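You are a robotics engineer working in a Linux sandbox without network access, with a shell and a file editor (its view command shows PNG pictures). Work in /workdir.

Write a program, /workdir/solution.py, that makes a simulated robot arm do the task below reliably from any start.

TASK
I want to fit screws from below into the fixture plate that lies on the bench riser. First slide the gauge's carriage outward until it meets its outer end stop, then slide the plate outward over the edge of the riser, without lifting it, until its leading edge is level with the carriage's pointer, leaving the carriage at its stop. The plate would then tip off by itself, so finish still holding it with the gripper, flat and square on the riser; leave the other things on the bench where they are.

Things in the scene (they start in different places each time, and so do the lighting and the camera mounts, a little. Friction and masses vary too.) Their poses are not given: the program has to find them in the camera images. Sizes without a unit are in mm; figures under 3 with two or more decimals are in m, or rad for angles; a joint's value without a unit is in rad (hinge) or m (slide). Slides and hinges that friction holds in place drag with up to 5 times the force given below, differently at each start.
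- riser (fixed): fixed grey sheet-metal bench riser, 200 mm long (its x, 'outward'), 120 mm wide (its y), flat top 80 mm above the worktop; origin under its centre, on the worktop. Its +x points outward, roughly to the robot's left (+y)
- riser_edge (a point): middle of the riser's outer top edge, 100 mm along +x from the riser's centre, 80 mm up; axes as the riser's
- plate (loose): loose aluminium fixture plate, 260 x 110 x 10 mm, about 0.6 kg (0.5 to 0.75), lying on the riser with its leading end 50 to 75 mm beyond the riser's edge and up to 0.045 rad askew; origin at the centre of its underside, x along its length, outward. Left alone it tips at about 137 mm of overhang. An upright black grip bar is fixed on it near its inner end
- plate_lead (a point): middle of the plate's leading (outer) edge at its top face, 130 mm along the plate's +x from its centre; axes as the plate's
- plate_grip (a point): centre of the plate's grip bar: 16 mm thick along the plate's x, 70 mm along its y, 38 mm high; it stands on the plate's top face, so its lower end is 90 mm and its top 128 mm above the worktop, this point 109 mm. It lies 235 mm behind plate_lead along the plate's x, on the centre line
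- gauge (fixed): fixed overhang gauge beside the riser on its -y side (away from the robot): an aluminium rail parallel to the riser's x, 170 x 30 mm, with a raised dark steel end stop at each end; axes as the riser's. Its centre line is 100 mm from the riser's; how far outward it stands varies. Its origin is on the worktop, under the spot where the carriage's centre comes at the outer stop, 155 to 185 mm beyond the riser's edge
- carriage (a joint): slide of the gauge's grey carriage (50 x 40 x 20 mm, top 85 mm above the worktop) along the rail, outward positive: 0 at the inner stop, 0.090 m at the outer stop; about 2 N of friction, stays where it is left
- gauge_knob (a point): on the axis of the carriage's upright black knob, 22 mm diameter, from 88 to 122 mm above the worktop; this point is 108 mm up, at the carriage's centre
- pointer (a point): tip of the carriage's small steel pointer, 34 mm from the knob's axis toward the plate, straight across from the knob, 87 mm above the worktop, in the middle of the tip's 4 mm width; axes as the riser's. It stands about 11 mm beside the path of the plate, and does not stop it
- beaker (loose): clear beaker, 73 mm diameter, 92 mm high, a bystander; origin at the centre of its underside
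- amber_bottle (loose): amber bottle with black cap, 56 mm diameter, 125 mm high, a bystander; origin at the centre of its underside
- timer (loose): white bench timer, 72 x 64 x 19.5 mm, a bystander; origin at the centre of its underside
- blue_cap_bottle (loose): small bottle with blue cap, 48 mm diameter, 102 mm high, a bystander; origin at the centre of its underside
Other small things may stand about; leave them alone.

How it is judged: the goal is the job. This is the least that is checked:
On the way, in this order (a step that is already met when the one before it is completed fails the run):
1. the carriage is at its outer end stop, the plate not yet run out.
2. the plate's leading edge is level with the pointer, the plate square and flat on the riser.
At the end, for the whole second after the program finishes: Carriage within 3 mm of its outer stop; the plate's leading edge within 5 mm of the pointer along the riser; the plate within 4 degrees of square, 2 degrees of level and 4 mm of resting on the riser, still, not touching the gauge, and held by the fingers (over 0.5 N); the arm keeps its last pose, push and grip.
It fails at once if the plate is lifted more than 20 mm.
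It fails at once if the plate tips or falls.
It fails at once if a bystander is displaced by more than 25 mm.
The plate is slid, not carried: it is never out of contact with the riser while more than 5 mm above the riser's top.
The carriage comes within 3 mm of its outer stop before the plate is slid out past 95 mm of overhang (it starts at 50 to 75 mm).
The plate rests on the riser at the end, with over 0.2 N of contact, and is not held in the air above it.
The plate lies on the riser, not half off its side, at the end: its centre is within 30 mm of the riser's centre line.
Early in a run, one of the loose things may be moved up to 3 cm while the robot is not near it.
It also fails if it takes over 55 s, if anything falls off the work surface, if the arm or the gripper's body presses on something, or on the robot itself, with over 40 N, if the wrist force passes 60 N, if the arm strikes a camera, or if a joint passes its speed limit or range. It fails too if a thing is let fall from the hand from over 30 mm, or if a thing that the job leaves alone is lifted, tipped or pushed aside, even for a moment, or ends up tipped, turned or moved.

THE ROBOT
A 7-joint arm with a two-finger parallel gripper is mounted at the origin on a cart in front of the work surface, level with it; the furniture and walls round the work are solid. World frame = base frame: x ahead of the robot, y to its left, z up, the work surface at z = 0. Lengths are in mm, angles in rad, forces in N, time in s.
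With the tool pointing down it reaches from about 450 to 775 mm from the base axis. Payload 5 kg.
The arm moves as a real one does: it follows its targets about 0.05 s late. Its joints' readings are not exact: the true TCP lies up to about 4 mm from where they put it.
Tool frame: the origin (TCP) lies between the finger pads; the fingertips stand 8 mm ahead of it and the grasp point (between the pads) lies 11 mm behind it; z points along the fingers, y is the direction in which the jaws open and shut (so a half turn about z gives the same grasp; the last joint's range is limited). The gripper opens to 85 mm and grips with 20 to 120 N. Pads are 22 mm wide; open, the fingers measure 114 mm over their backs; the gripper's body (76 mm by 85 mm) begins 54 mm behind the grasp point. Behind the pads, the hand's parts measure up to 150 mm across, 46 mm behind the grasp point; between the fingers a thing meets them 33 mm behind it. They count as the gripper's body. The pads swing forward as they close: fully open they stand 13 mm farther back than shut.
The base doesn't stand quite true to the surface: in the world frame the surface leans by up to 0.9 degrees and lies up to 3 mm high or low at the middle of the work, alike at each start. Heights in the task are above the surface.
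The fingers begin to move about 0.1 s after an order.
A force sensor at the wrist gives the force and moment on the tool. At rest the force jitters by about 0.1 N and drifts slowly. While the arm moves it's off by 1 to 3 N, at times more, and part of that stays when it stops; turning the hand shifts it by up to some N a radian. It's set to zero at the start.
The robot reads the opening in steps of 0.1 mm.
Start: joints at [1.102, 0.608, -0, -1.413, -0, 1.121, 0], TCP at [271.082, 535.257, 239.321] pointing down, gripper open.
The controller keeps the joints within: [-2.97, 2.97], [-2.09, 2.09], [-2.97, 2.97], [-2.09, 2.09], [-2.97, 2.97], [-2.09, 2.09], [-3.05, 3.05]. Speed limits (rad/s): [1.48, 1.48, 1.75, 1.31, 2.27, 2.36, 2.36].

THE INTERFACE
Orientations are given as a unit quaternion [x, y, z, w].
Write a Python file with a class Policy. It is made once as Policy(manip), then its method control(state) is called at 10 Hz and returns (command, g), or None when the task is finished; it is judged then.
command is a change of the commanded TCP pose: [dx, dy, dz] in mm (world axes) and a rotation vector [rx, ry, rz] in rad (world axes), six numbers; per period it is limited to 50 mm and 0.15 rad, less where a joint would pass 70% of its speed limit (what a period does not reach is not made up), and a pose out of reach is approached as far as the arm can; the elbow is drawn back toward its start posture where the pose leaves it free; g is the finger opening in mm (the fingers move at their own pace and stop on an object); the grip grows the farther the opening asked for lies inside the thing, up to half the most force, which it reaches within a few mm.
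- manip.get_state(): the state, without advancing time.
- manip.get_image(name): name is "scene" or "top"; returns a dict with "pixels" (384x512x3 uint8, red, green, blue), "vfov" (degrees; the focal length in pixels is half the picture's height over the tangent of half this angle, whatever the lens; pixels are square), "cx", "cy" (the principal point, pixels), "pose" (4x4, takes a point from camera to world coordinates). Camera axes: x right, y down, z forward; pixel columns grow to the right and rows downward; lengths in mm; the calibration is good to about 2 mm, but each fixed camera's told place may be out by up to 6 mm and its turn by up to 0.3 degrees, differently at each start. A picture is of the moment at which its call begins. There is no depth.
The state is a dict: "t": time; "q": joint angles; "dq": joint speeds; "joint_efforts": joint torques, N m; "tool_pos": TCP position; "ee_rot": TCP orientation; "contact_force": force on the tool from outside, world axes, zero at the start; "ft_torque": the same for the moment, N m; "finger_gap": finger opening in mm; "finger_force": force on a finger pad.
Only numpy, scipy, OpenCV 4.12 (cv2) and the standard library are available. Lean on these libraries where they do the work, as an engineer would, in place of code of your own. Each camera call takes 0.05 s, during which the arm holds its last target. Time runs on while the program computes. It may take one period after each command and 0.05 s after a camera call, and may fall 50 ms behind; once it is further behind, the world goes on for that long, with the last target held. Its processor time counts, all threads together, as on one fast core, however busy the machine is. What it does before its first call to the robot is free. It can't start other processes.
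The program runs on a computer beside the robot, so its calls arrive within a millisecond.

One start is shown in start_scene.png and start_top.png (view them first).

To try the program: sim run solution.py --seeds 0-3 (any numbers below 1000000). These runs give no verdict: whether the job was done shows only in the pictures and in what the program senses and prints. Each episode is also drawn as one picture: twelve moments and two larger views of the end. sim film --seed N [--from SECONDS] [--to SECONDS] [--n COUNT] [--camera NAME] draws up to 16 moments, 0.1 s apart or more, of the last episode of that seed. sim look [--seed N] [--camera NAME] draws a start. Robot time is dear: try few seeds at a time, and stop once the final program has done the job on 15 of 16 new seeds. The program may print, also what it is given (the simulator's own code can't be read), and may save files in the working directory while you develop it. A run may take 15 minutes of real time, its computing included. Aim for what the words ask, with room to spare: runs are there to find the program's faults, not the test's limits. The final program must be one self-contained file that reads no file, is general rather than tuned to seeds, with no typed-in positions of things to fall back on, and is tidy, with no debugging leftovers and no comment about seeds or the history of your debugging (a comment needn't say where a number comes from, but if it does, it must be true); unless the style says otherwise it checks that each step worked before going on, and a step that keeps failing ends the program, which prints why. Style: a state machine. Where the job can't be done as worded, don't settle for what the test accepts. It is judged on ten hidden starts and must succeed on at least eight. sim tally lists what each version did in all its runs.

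View /workdir/start_scene.png

View /workdir/start_top.png

```bash
cd /workdir; ls -la; sim --help; sim run --help; sim look --help; sim film --help; nproc; python3 -V
```

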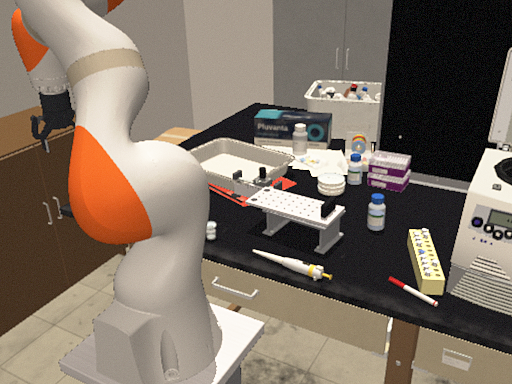

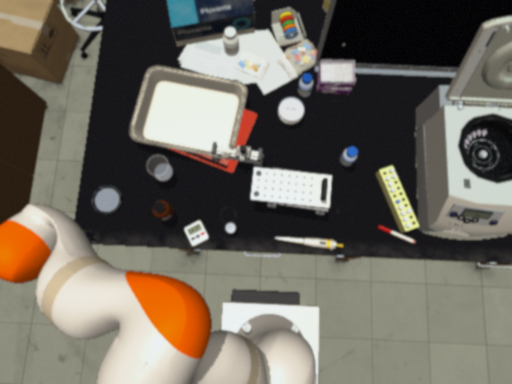

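```text
total 636
drwxr-xr-x  3 agent agent   4096 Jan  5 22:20 .
drwxr-xr-x 23 root  root    4096 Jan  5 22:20 ..
drwxr-xr-x  2 agent agent   4096 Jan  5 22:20 pics
-rw-r--r--  1 agent agent 368924 Jan  1  1970 start_scene.png
-rw-r--r--  1 agent agent 262377 Jan  1  1970 start_top.png
usage: sim [-h] {run,look,film,tally} ...

positional arguments:
  {run,look,film,tally}

options:
  -h, --help            show this help message and exit
usage: sim run [-h] [--seeds SEEDS] [--film] program

positional arguments:
  program

options:
  -h, --help     show this help message and exit
  --seeds SEEDS
  --film
usage: sim look [-h] [--seed SEED] [--camera CAMERA]

options:
  -h, --help       show this help message and exit
  --seed SEED
  --camera CAMERA
usage: sim film [-h] [--seed SEED] [--from START] [--to STOP] [--n N]
                [--camera CAMERA]

options:
  -h, --help       show this help message and exit
  --seed SEED
  --from START
  --to STOP
  --n N
  --camera CAMERA
4
Python 3.13.15
```

```bash
cd /workdir; mkdir -p data; cat > grab.py <<'E'
import numpy as np, pickle, time, os
class Policy:
    def __init__(s, m):
        s.m=m; s.n=0; s.d=[]
    def control(s, st):
        s.d.append(dict(st=st, top=s.m.get_image('top'), scene=s.m.get_image('scene')))
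        s.n+=1
        if s.n<3: return [0]*6, 85
        k=len([f for f in os.listdir('/workdir/data') if f.startswith('g')])
        pickle.dump(s.d, open(f'/workdir/data/g{k}.pkl','wb'))
        print(k, st)
        for c in ('top','scene'): print({a:b for a,b in s.d[0][c].items() if a!='pixels'})
E
time sim run grab.py --seeds 0; ls data pics; sim look --seed 1; sim tally
```

```bash
cd /workdir; python3 -c "
import cv2,numpy as np
a=cv2.imread('start_top.png')[120:240,190:350];b=cv2.imread('start_scene.png')[145:265,205:365]
cv2.imwrite('z.png',np.vstack([cv2.resize(x,None,fx=6,fy=6,interpolation=cv2.INTER_CUBIC) for x in (a,b)]))"
```

View /workdir/z.png

```text
seed 0: ran (1.8 s)
  peaks (forces smoothed over 0.04 s; joint_speed as a share of its limit): {'wrist_N': 0.02, 'joint_speed': 0.0}
  printed:
    0 {'t': 0.4, 'q': array([ 1.10200059e+00,  6.07800795e-01, -3.66639891e-07, -1.41320043e+00,
            1.80088785e-06,  1.12059785e+00,  8.05043136e-07]), 'dq': array([ 4.82112584e-05, -9.12697564e-04,  8.03059574e-04,  4.64400382e-04,
           -7.84426917e-04,  9.56657722e-05,  9.55252050e-04]), 'joint_efforts': array([-3.03047610e-01, -5.84637825e+01, -6.51942735e-01,  2.38417342e+01,
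           -6.65089486e-01,  2.68613567e-02, -1.72797684e-02]), 'tool_pos': array([271.08169671, 535.2572251 , 239.32046462]), 'ee_rot': array([ 8.52001748e-01,  5.23538940e-01, -3.10286026e-06,  1.07797458e-06]), 'contact_force': array([0.07275786, 0.12082042, 0.06987141]), 'ft_torque': array([ 0.00337346, -0.00370083, -0.00567264]), 'finger_force': 0.0, 'finger_gap': 85.02}
    {'vfov': 50.726438137281775, 'cx': 258.3866558963689, 'cy': 186.11832107962704, 'pose': array([[ 2.56742792e-03, -9.80855223e-01,  1.94721443e-01,
             2.67909368e+02],
           [-9.99980192e-01, -1.39923664e-03,  6.13660460e-03,
             6.45122259e+01],
           [-5.74665930e-03, -1.94733341e-01, -9.80839386e-01,
             1.38216077e+03],
           [ 0.00000000e+00,  0.00000000e+00,  0.00000000e+00,
             1.00000000e+00]])}
    {'vfov': 41.977177575933204, 'cx': 255.8894972986282, 'cy': 199.0829103900896, 'pose': array([[ 4.91945060e-01, -4.16823296e-01,  7.64361432e-01,
            -5.79449451e+02],
           [-8.69824068e-01, -1.97628740e-01,  4.52049745e-01,
            -5.96554002e+02],
           [-3.73650781e-02, -8.87243609e-01, -4.59785417e-01,
             7.38480290e+02],
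           [ 0.00000000e+00,  0.00000000e+00,  0.00000000e+00,
             1.00000000e+00]])}
seed 0 drawn, picture: /workdir/pics/film_1_0.png
1 run
data:
g0.pkl

pics:
film_1_0.png
picture: /workdir/pics/look_1.png
version 1, grab.py: 1 runs, on seeds 0; peak wrist force 0 N, highest fall 0 mm, largest shift of a thing to be left alone 0 mm
The program as it stands hasn't run.

real	0m12.523s
user	0m0.027s
sys	0m0.009s
```

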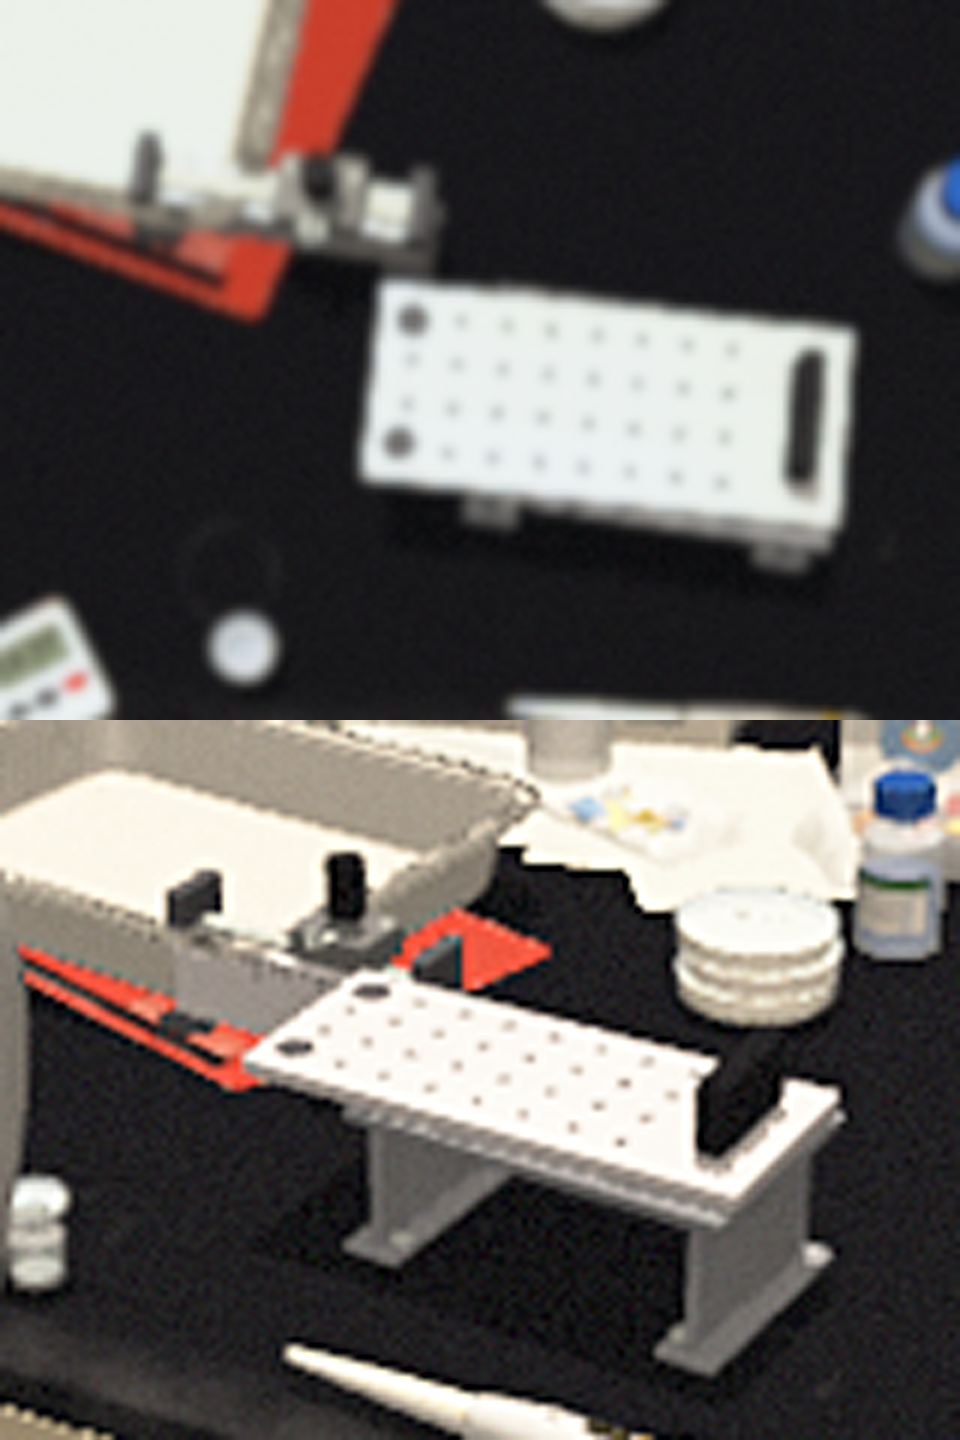

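```bash
cd /workdir; for s in 1 2 3 4 5 6 7; do sim run grab.py --seeds $s | head -1; done; ls data; cat > mont.py <<'E'
import pickle,cv2,numpy as np,sys
def proj(c,P):
    T=c['pose'];f=192/np.tan(np.radians(c['vfov'])/2);p=(np.asarray(P,float)-T[:3,3])@T[:3,:3]
    return p[...,:2]/p[...,2:]*f+[c['cx'],c['cy']]
if __name__=='__main__':
  for cam in('top','scene'):
    ims=[]
    for k in range(int(sys.argv[1]),int(sys.argv[1])+8):
        d=pickle.load(open(f'data/g{k}.pkl','rb'));c=d[0][cam]
        u,v=proj(c,[570,50,80]).astype(int);print(k,cam,c['vfov'],c['cx'],c['cy'],c['pose'][:3,3])
        im=np.mean([x[cam]['pixels'] for x in d],0).astype(np.uint8)[v-55:v+55,u-100:u+100,::-1]
        ims.append(cv2.resize(im,None,fx=4,fy=4,interpolation=cv2.INTER_CUBIC))
    cv2.imwrite(f'm_{cam}.png',np.vstack([np.hstack(ims[i:i+2]) for i in range(0,8,2)]))
E
python3 mont.py 0
```

View /workdir/m_top.png

View /workdir/m_scene.png

View /workdir/pics/film_1_0.png

```text
seed 1: ran (1.8 s)
seed 2: ran (1.8 s)
seed 3: ran (1.8 s)
seed 4: ran (1.8 s)
seed 5: ran (1.8 s)
seed 6: ran (1.8 s)
seed 7: ran (1.8 s)
g0.pkl
g1.pkl
g2.pkl
g3.pkl
g4.pkl
g5.pkl
g6.pkl
g7.pkl
0 top 50.726438137281775 258.3866558963689 186.11832107962704 [ 267.9093677    64.51222595 1382.16077002]
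1 top 50.726438137281775 258.3866558963689 186.11832107962704 [ 267.67708139   53.85863242 1377.59022206]
2 top 50.726438137281775 258.3866558963689 186.11832107962704 [ 254.00327831   46.09826668 1406.42250518]
3 top 50.726438137281775 258.3866558963689 186.11832107962704 [ 269.24399614   45.71382082 1401.30741754]
4 top 50.726438137281775 258.3866558963689 186.11832107962704 [ 269.8607372    52.09324153 1374.16930465]
5 top 50.726438137281775 258.3866558963689 186.11832107962704 [ 244.33635802   52.0323105  1404.22608071]
6 top 50.726438137281775 258.3866558963689 186.11832107962704 [ 252.117947     33.30200137 1404.95652632]
7 top 50.726438137281775 258.3866558963689 186.11832107962704 [ 268.99095082   62.81076029 1374.3819772 ]
0 scene 41.977177575933204 255.8894972986282 199.0829103900896 [-579.4494507  -596.55400218  738.48028974]
1 scene 41.977177575933204 255.8894972986282 199.0829103900896 [-563.27321377 -578.19146917  741.26917783]
2 scene 41.977177575933204 255.8894972986282 199.0829103900896 [-584.09823763 -596.92422144  747.07847643]
3 scene 41.977177575933204 255.8894972986282 199.0829103900896 [-574.53716192 -585.28325504  751.41978941]
4 scene 41.977177575933204 255.8894972986282 199.0829103900896 [-568.02736147 -574.5676464   762.96344005]
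5 scene 41.977177575933204 255.8894972986282 199.0829103900896 [-572.54411408 -568.90544965  739.96029872]
6 scene 41.977177575933204 255.8894972986282 199.0829103900896 [-561.67530677 -568.88930882  764.02312321]
7 scene 41.977177575933204 255.8894972986282 199.0829103900896 [-593.3854907  -589.86103766  735.51480364]
```

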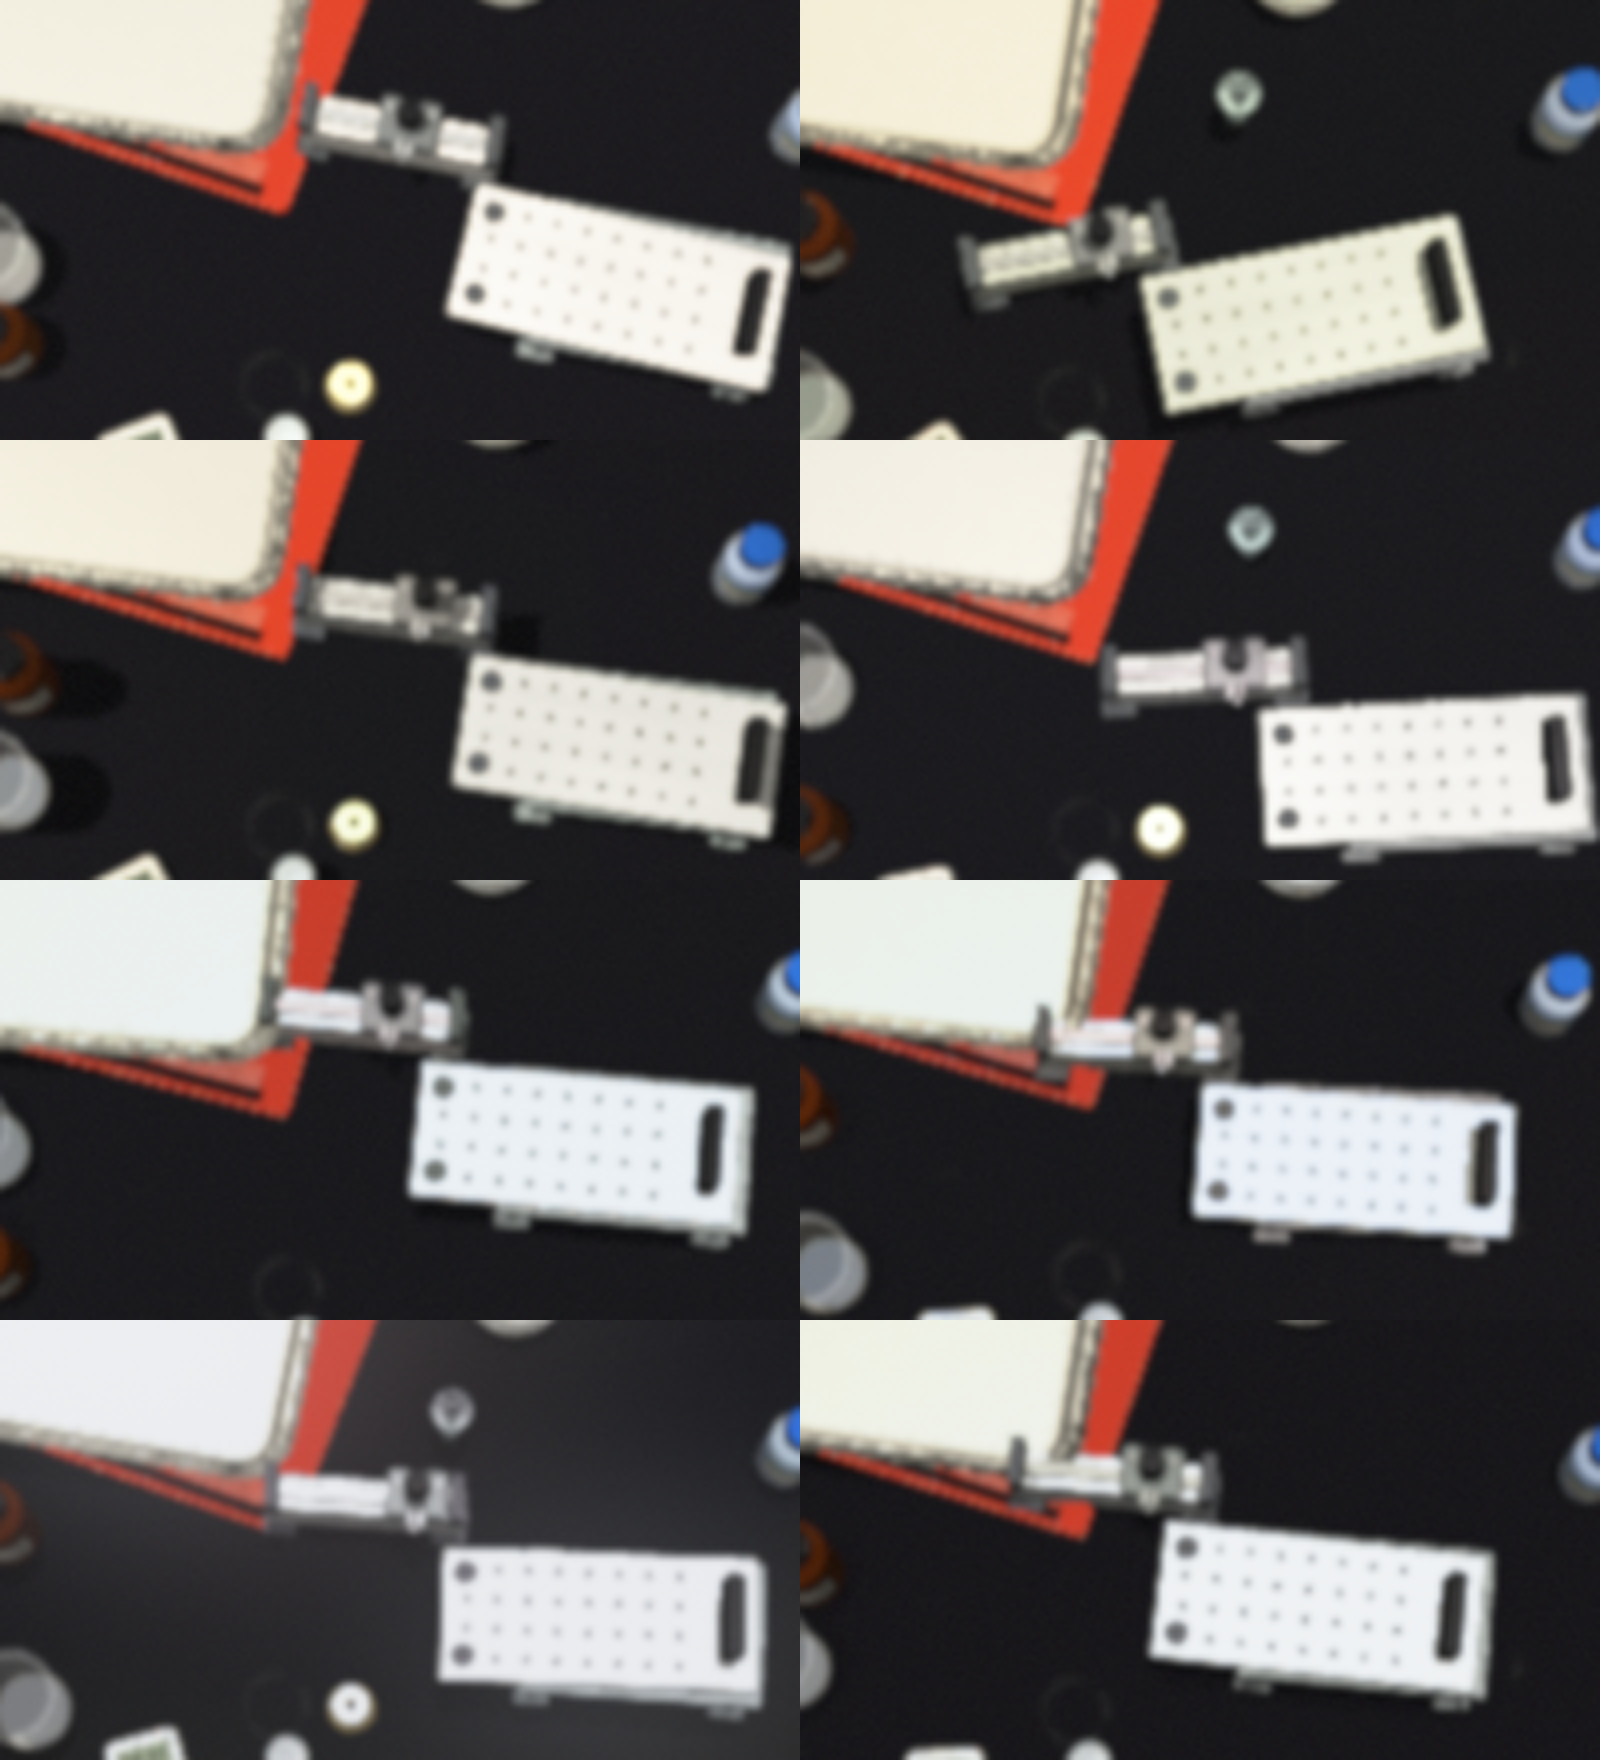

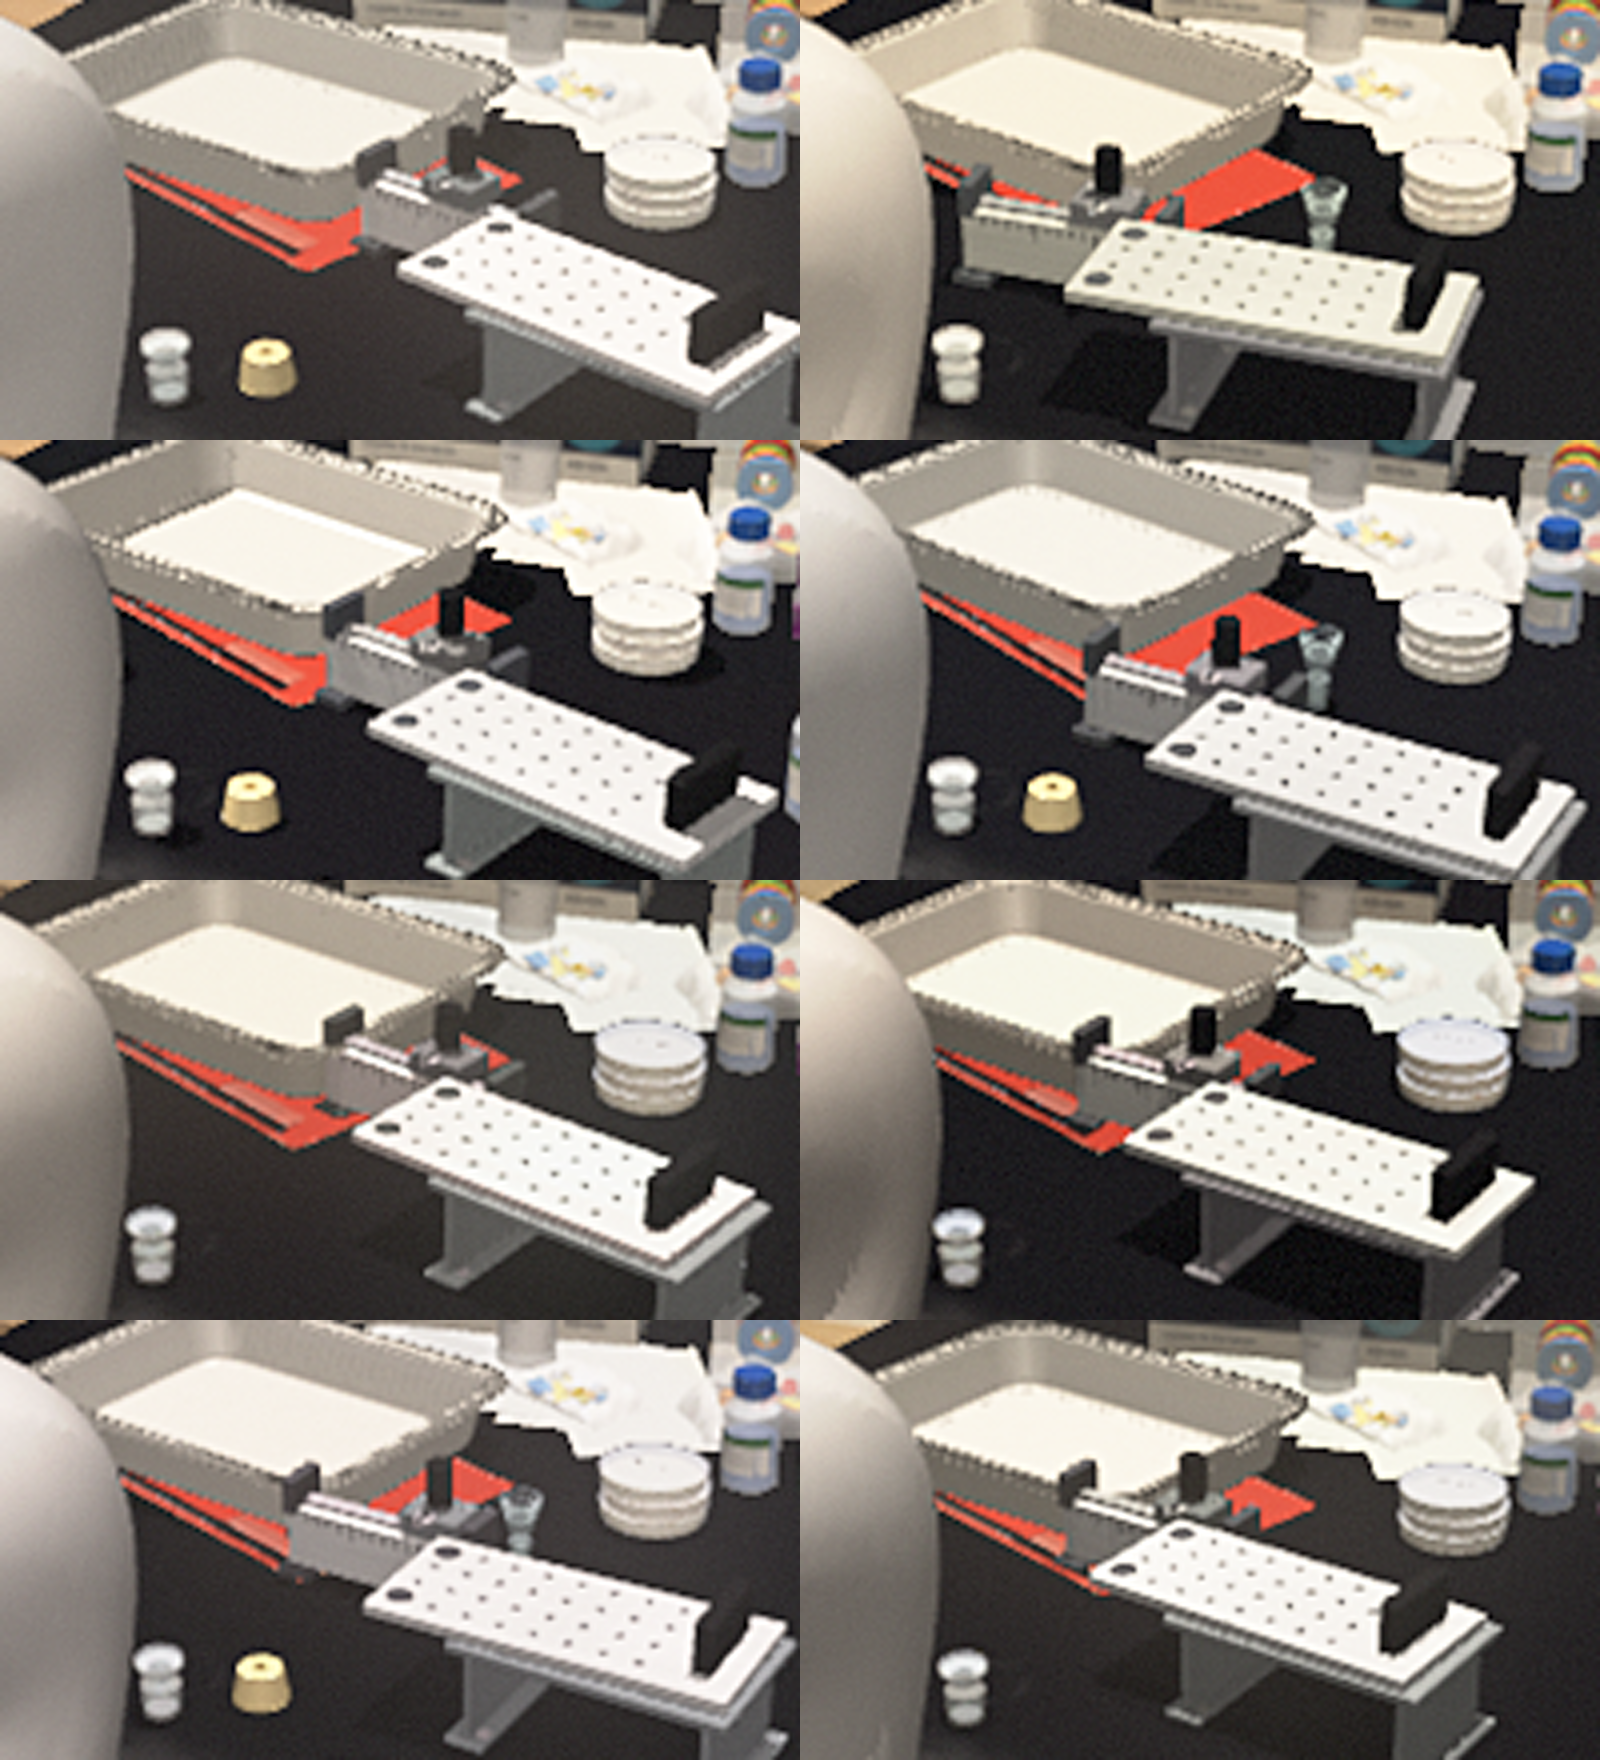

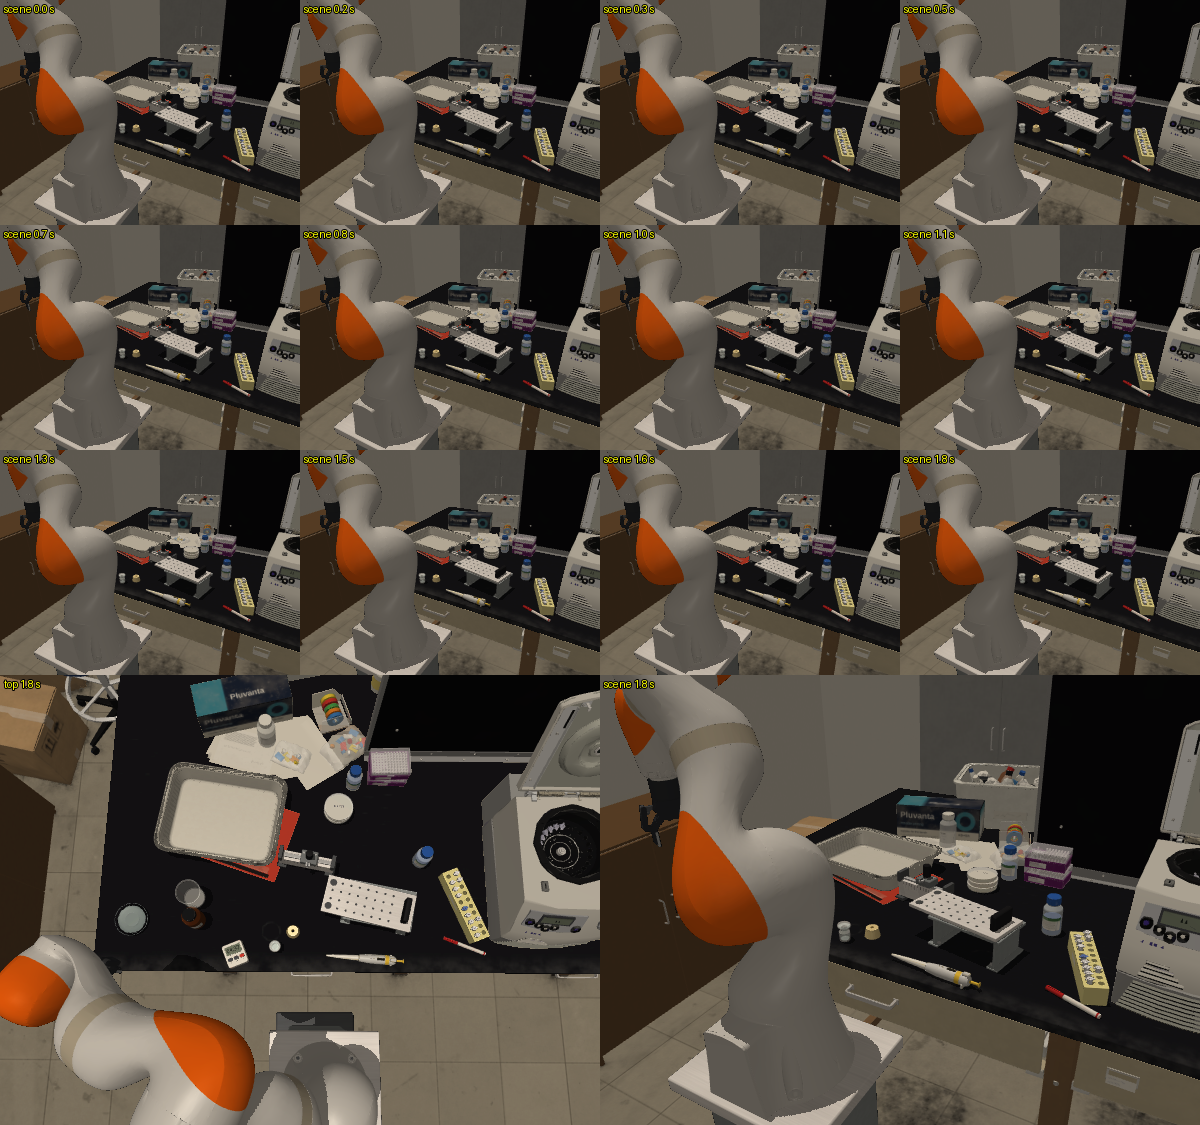

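```bash
cd /workdir; cat > geo.py <<'E'
import pickle,cv2,numpy as np
from mont import proj
from scipy.optimize import minimize
def load(k):
    d=pickle.load(open(f'data/g{k}.pkl','rb'));o={}
    for cam in('top','scene'):
        c=dict(d[0][cam]);c['pixels']=np.mean([x[cam]['pixels'] for x in d],0).astype(np.float32);o[cam]=c
    return o
def W(p,L):
    L=np.asarray(L,float);c,s=np.cos(p[2]),np.sin(p[2])
    return np.stack([p[0]+c*L[...,0]-s*L[...,1],p[1]+s*L[...,0]+c*L[...,1],L[...,2]],-1)
def rect(c,p,xs,ys,z):
    X,Y=np.meshgrid(xs,ys);uv=proj(c,W(p,np.stack([X,Y,X*0+z],-1))).astype(np.float32)
    return cv2.remap(c['pixels'],uv[...,0],uv[...,1],cv2.INTER_CUBIC)
if __name__=='__main__':
  R=[];P=[]
  for k in range(8):
    o=load(k);c=o['top']
    xs=np.arange(400,700.);ys=np.arange(-250,200.)
    g=rect(c,(0,0,0),xs,ys,90).min(2)
    m=cv2.morphologyEx(cv2.morphologyEx((g>150).astype(np.uint8),cv2.MORPH_OPEN,np.ones((3,3))),cv2.MORPH_CLOSE,np.ones((3,3)))
    ct=max(cv2.findContours(m,0,1)[0],key=cv2.contourArea);(u,v),(w,h),a=cv2.minAreaRect(ct)
    if w<h:a+=90
    p=np.array([400+u,-250+v,np.radians(a%180)])
    xs=np.arange(-150,150.1,.5);ys=np.arange(-75,75.1,.5)
    hp=lambda im:(lambda g:g-cv2.GaussianBlur(g,(0,0),8))(im.mean(2))
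    if k==0:p[2]-=0.02
    r=rect(c,p,xs,ys,90);R.append(r);print(k,p,w,h)
    R.append(rect(o['scene'],p,xs,ys,90))
  cv2.imwrite('z.png',np.vstack([np.hstack(R[i:i+2]) for i in (6,8,10,14)])[...,::-1])
E
python3 geo.py
```

View /workdir/z.png

```text
0 [ 516.0631485  -125.03489685    1.3296228 ] 264.05224609375 120.17123413085938
1 [491.52825928 -36.43183899   1.74906379] 115.36748504638672 260.5521240234375
2 [ 488.21586609 -124.97024536    1.38601263] 260.43353271484375 128.10841369628906
3 [ 473.7508316  -124.40296173    1.60063821] 120.97595977783203 254.7969512939453
4 [523.92449951 -89.9278717    1.39612412] 269.0196838378906 117.8843765258789
5 [516.30567932 -72.46156311   1.45868563] 261.57269287109375 117.90413665771484
6 [ 503.84857178 -116.19355774    1.54532399] 266.85614013671875 122.0113754272461
7 [512.77783203 -45.4997406    1.45060547] 268.4166564941406 118.27579498291016
[ WARN:0@0.602] global loadsave.cpp:1063 imwrite_ Unsupported depth image for selected encoder is fallbacked to CV_8U.
```

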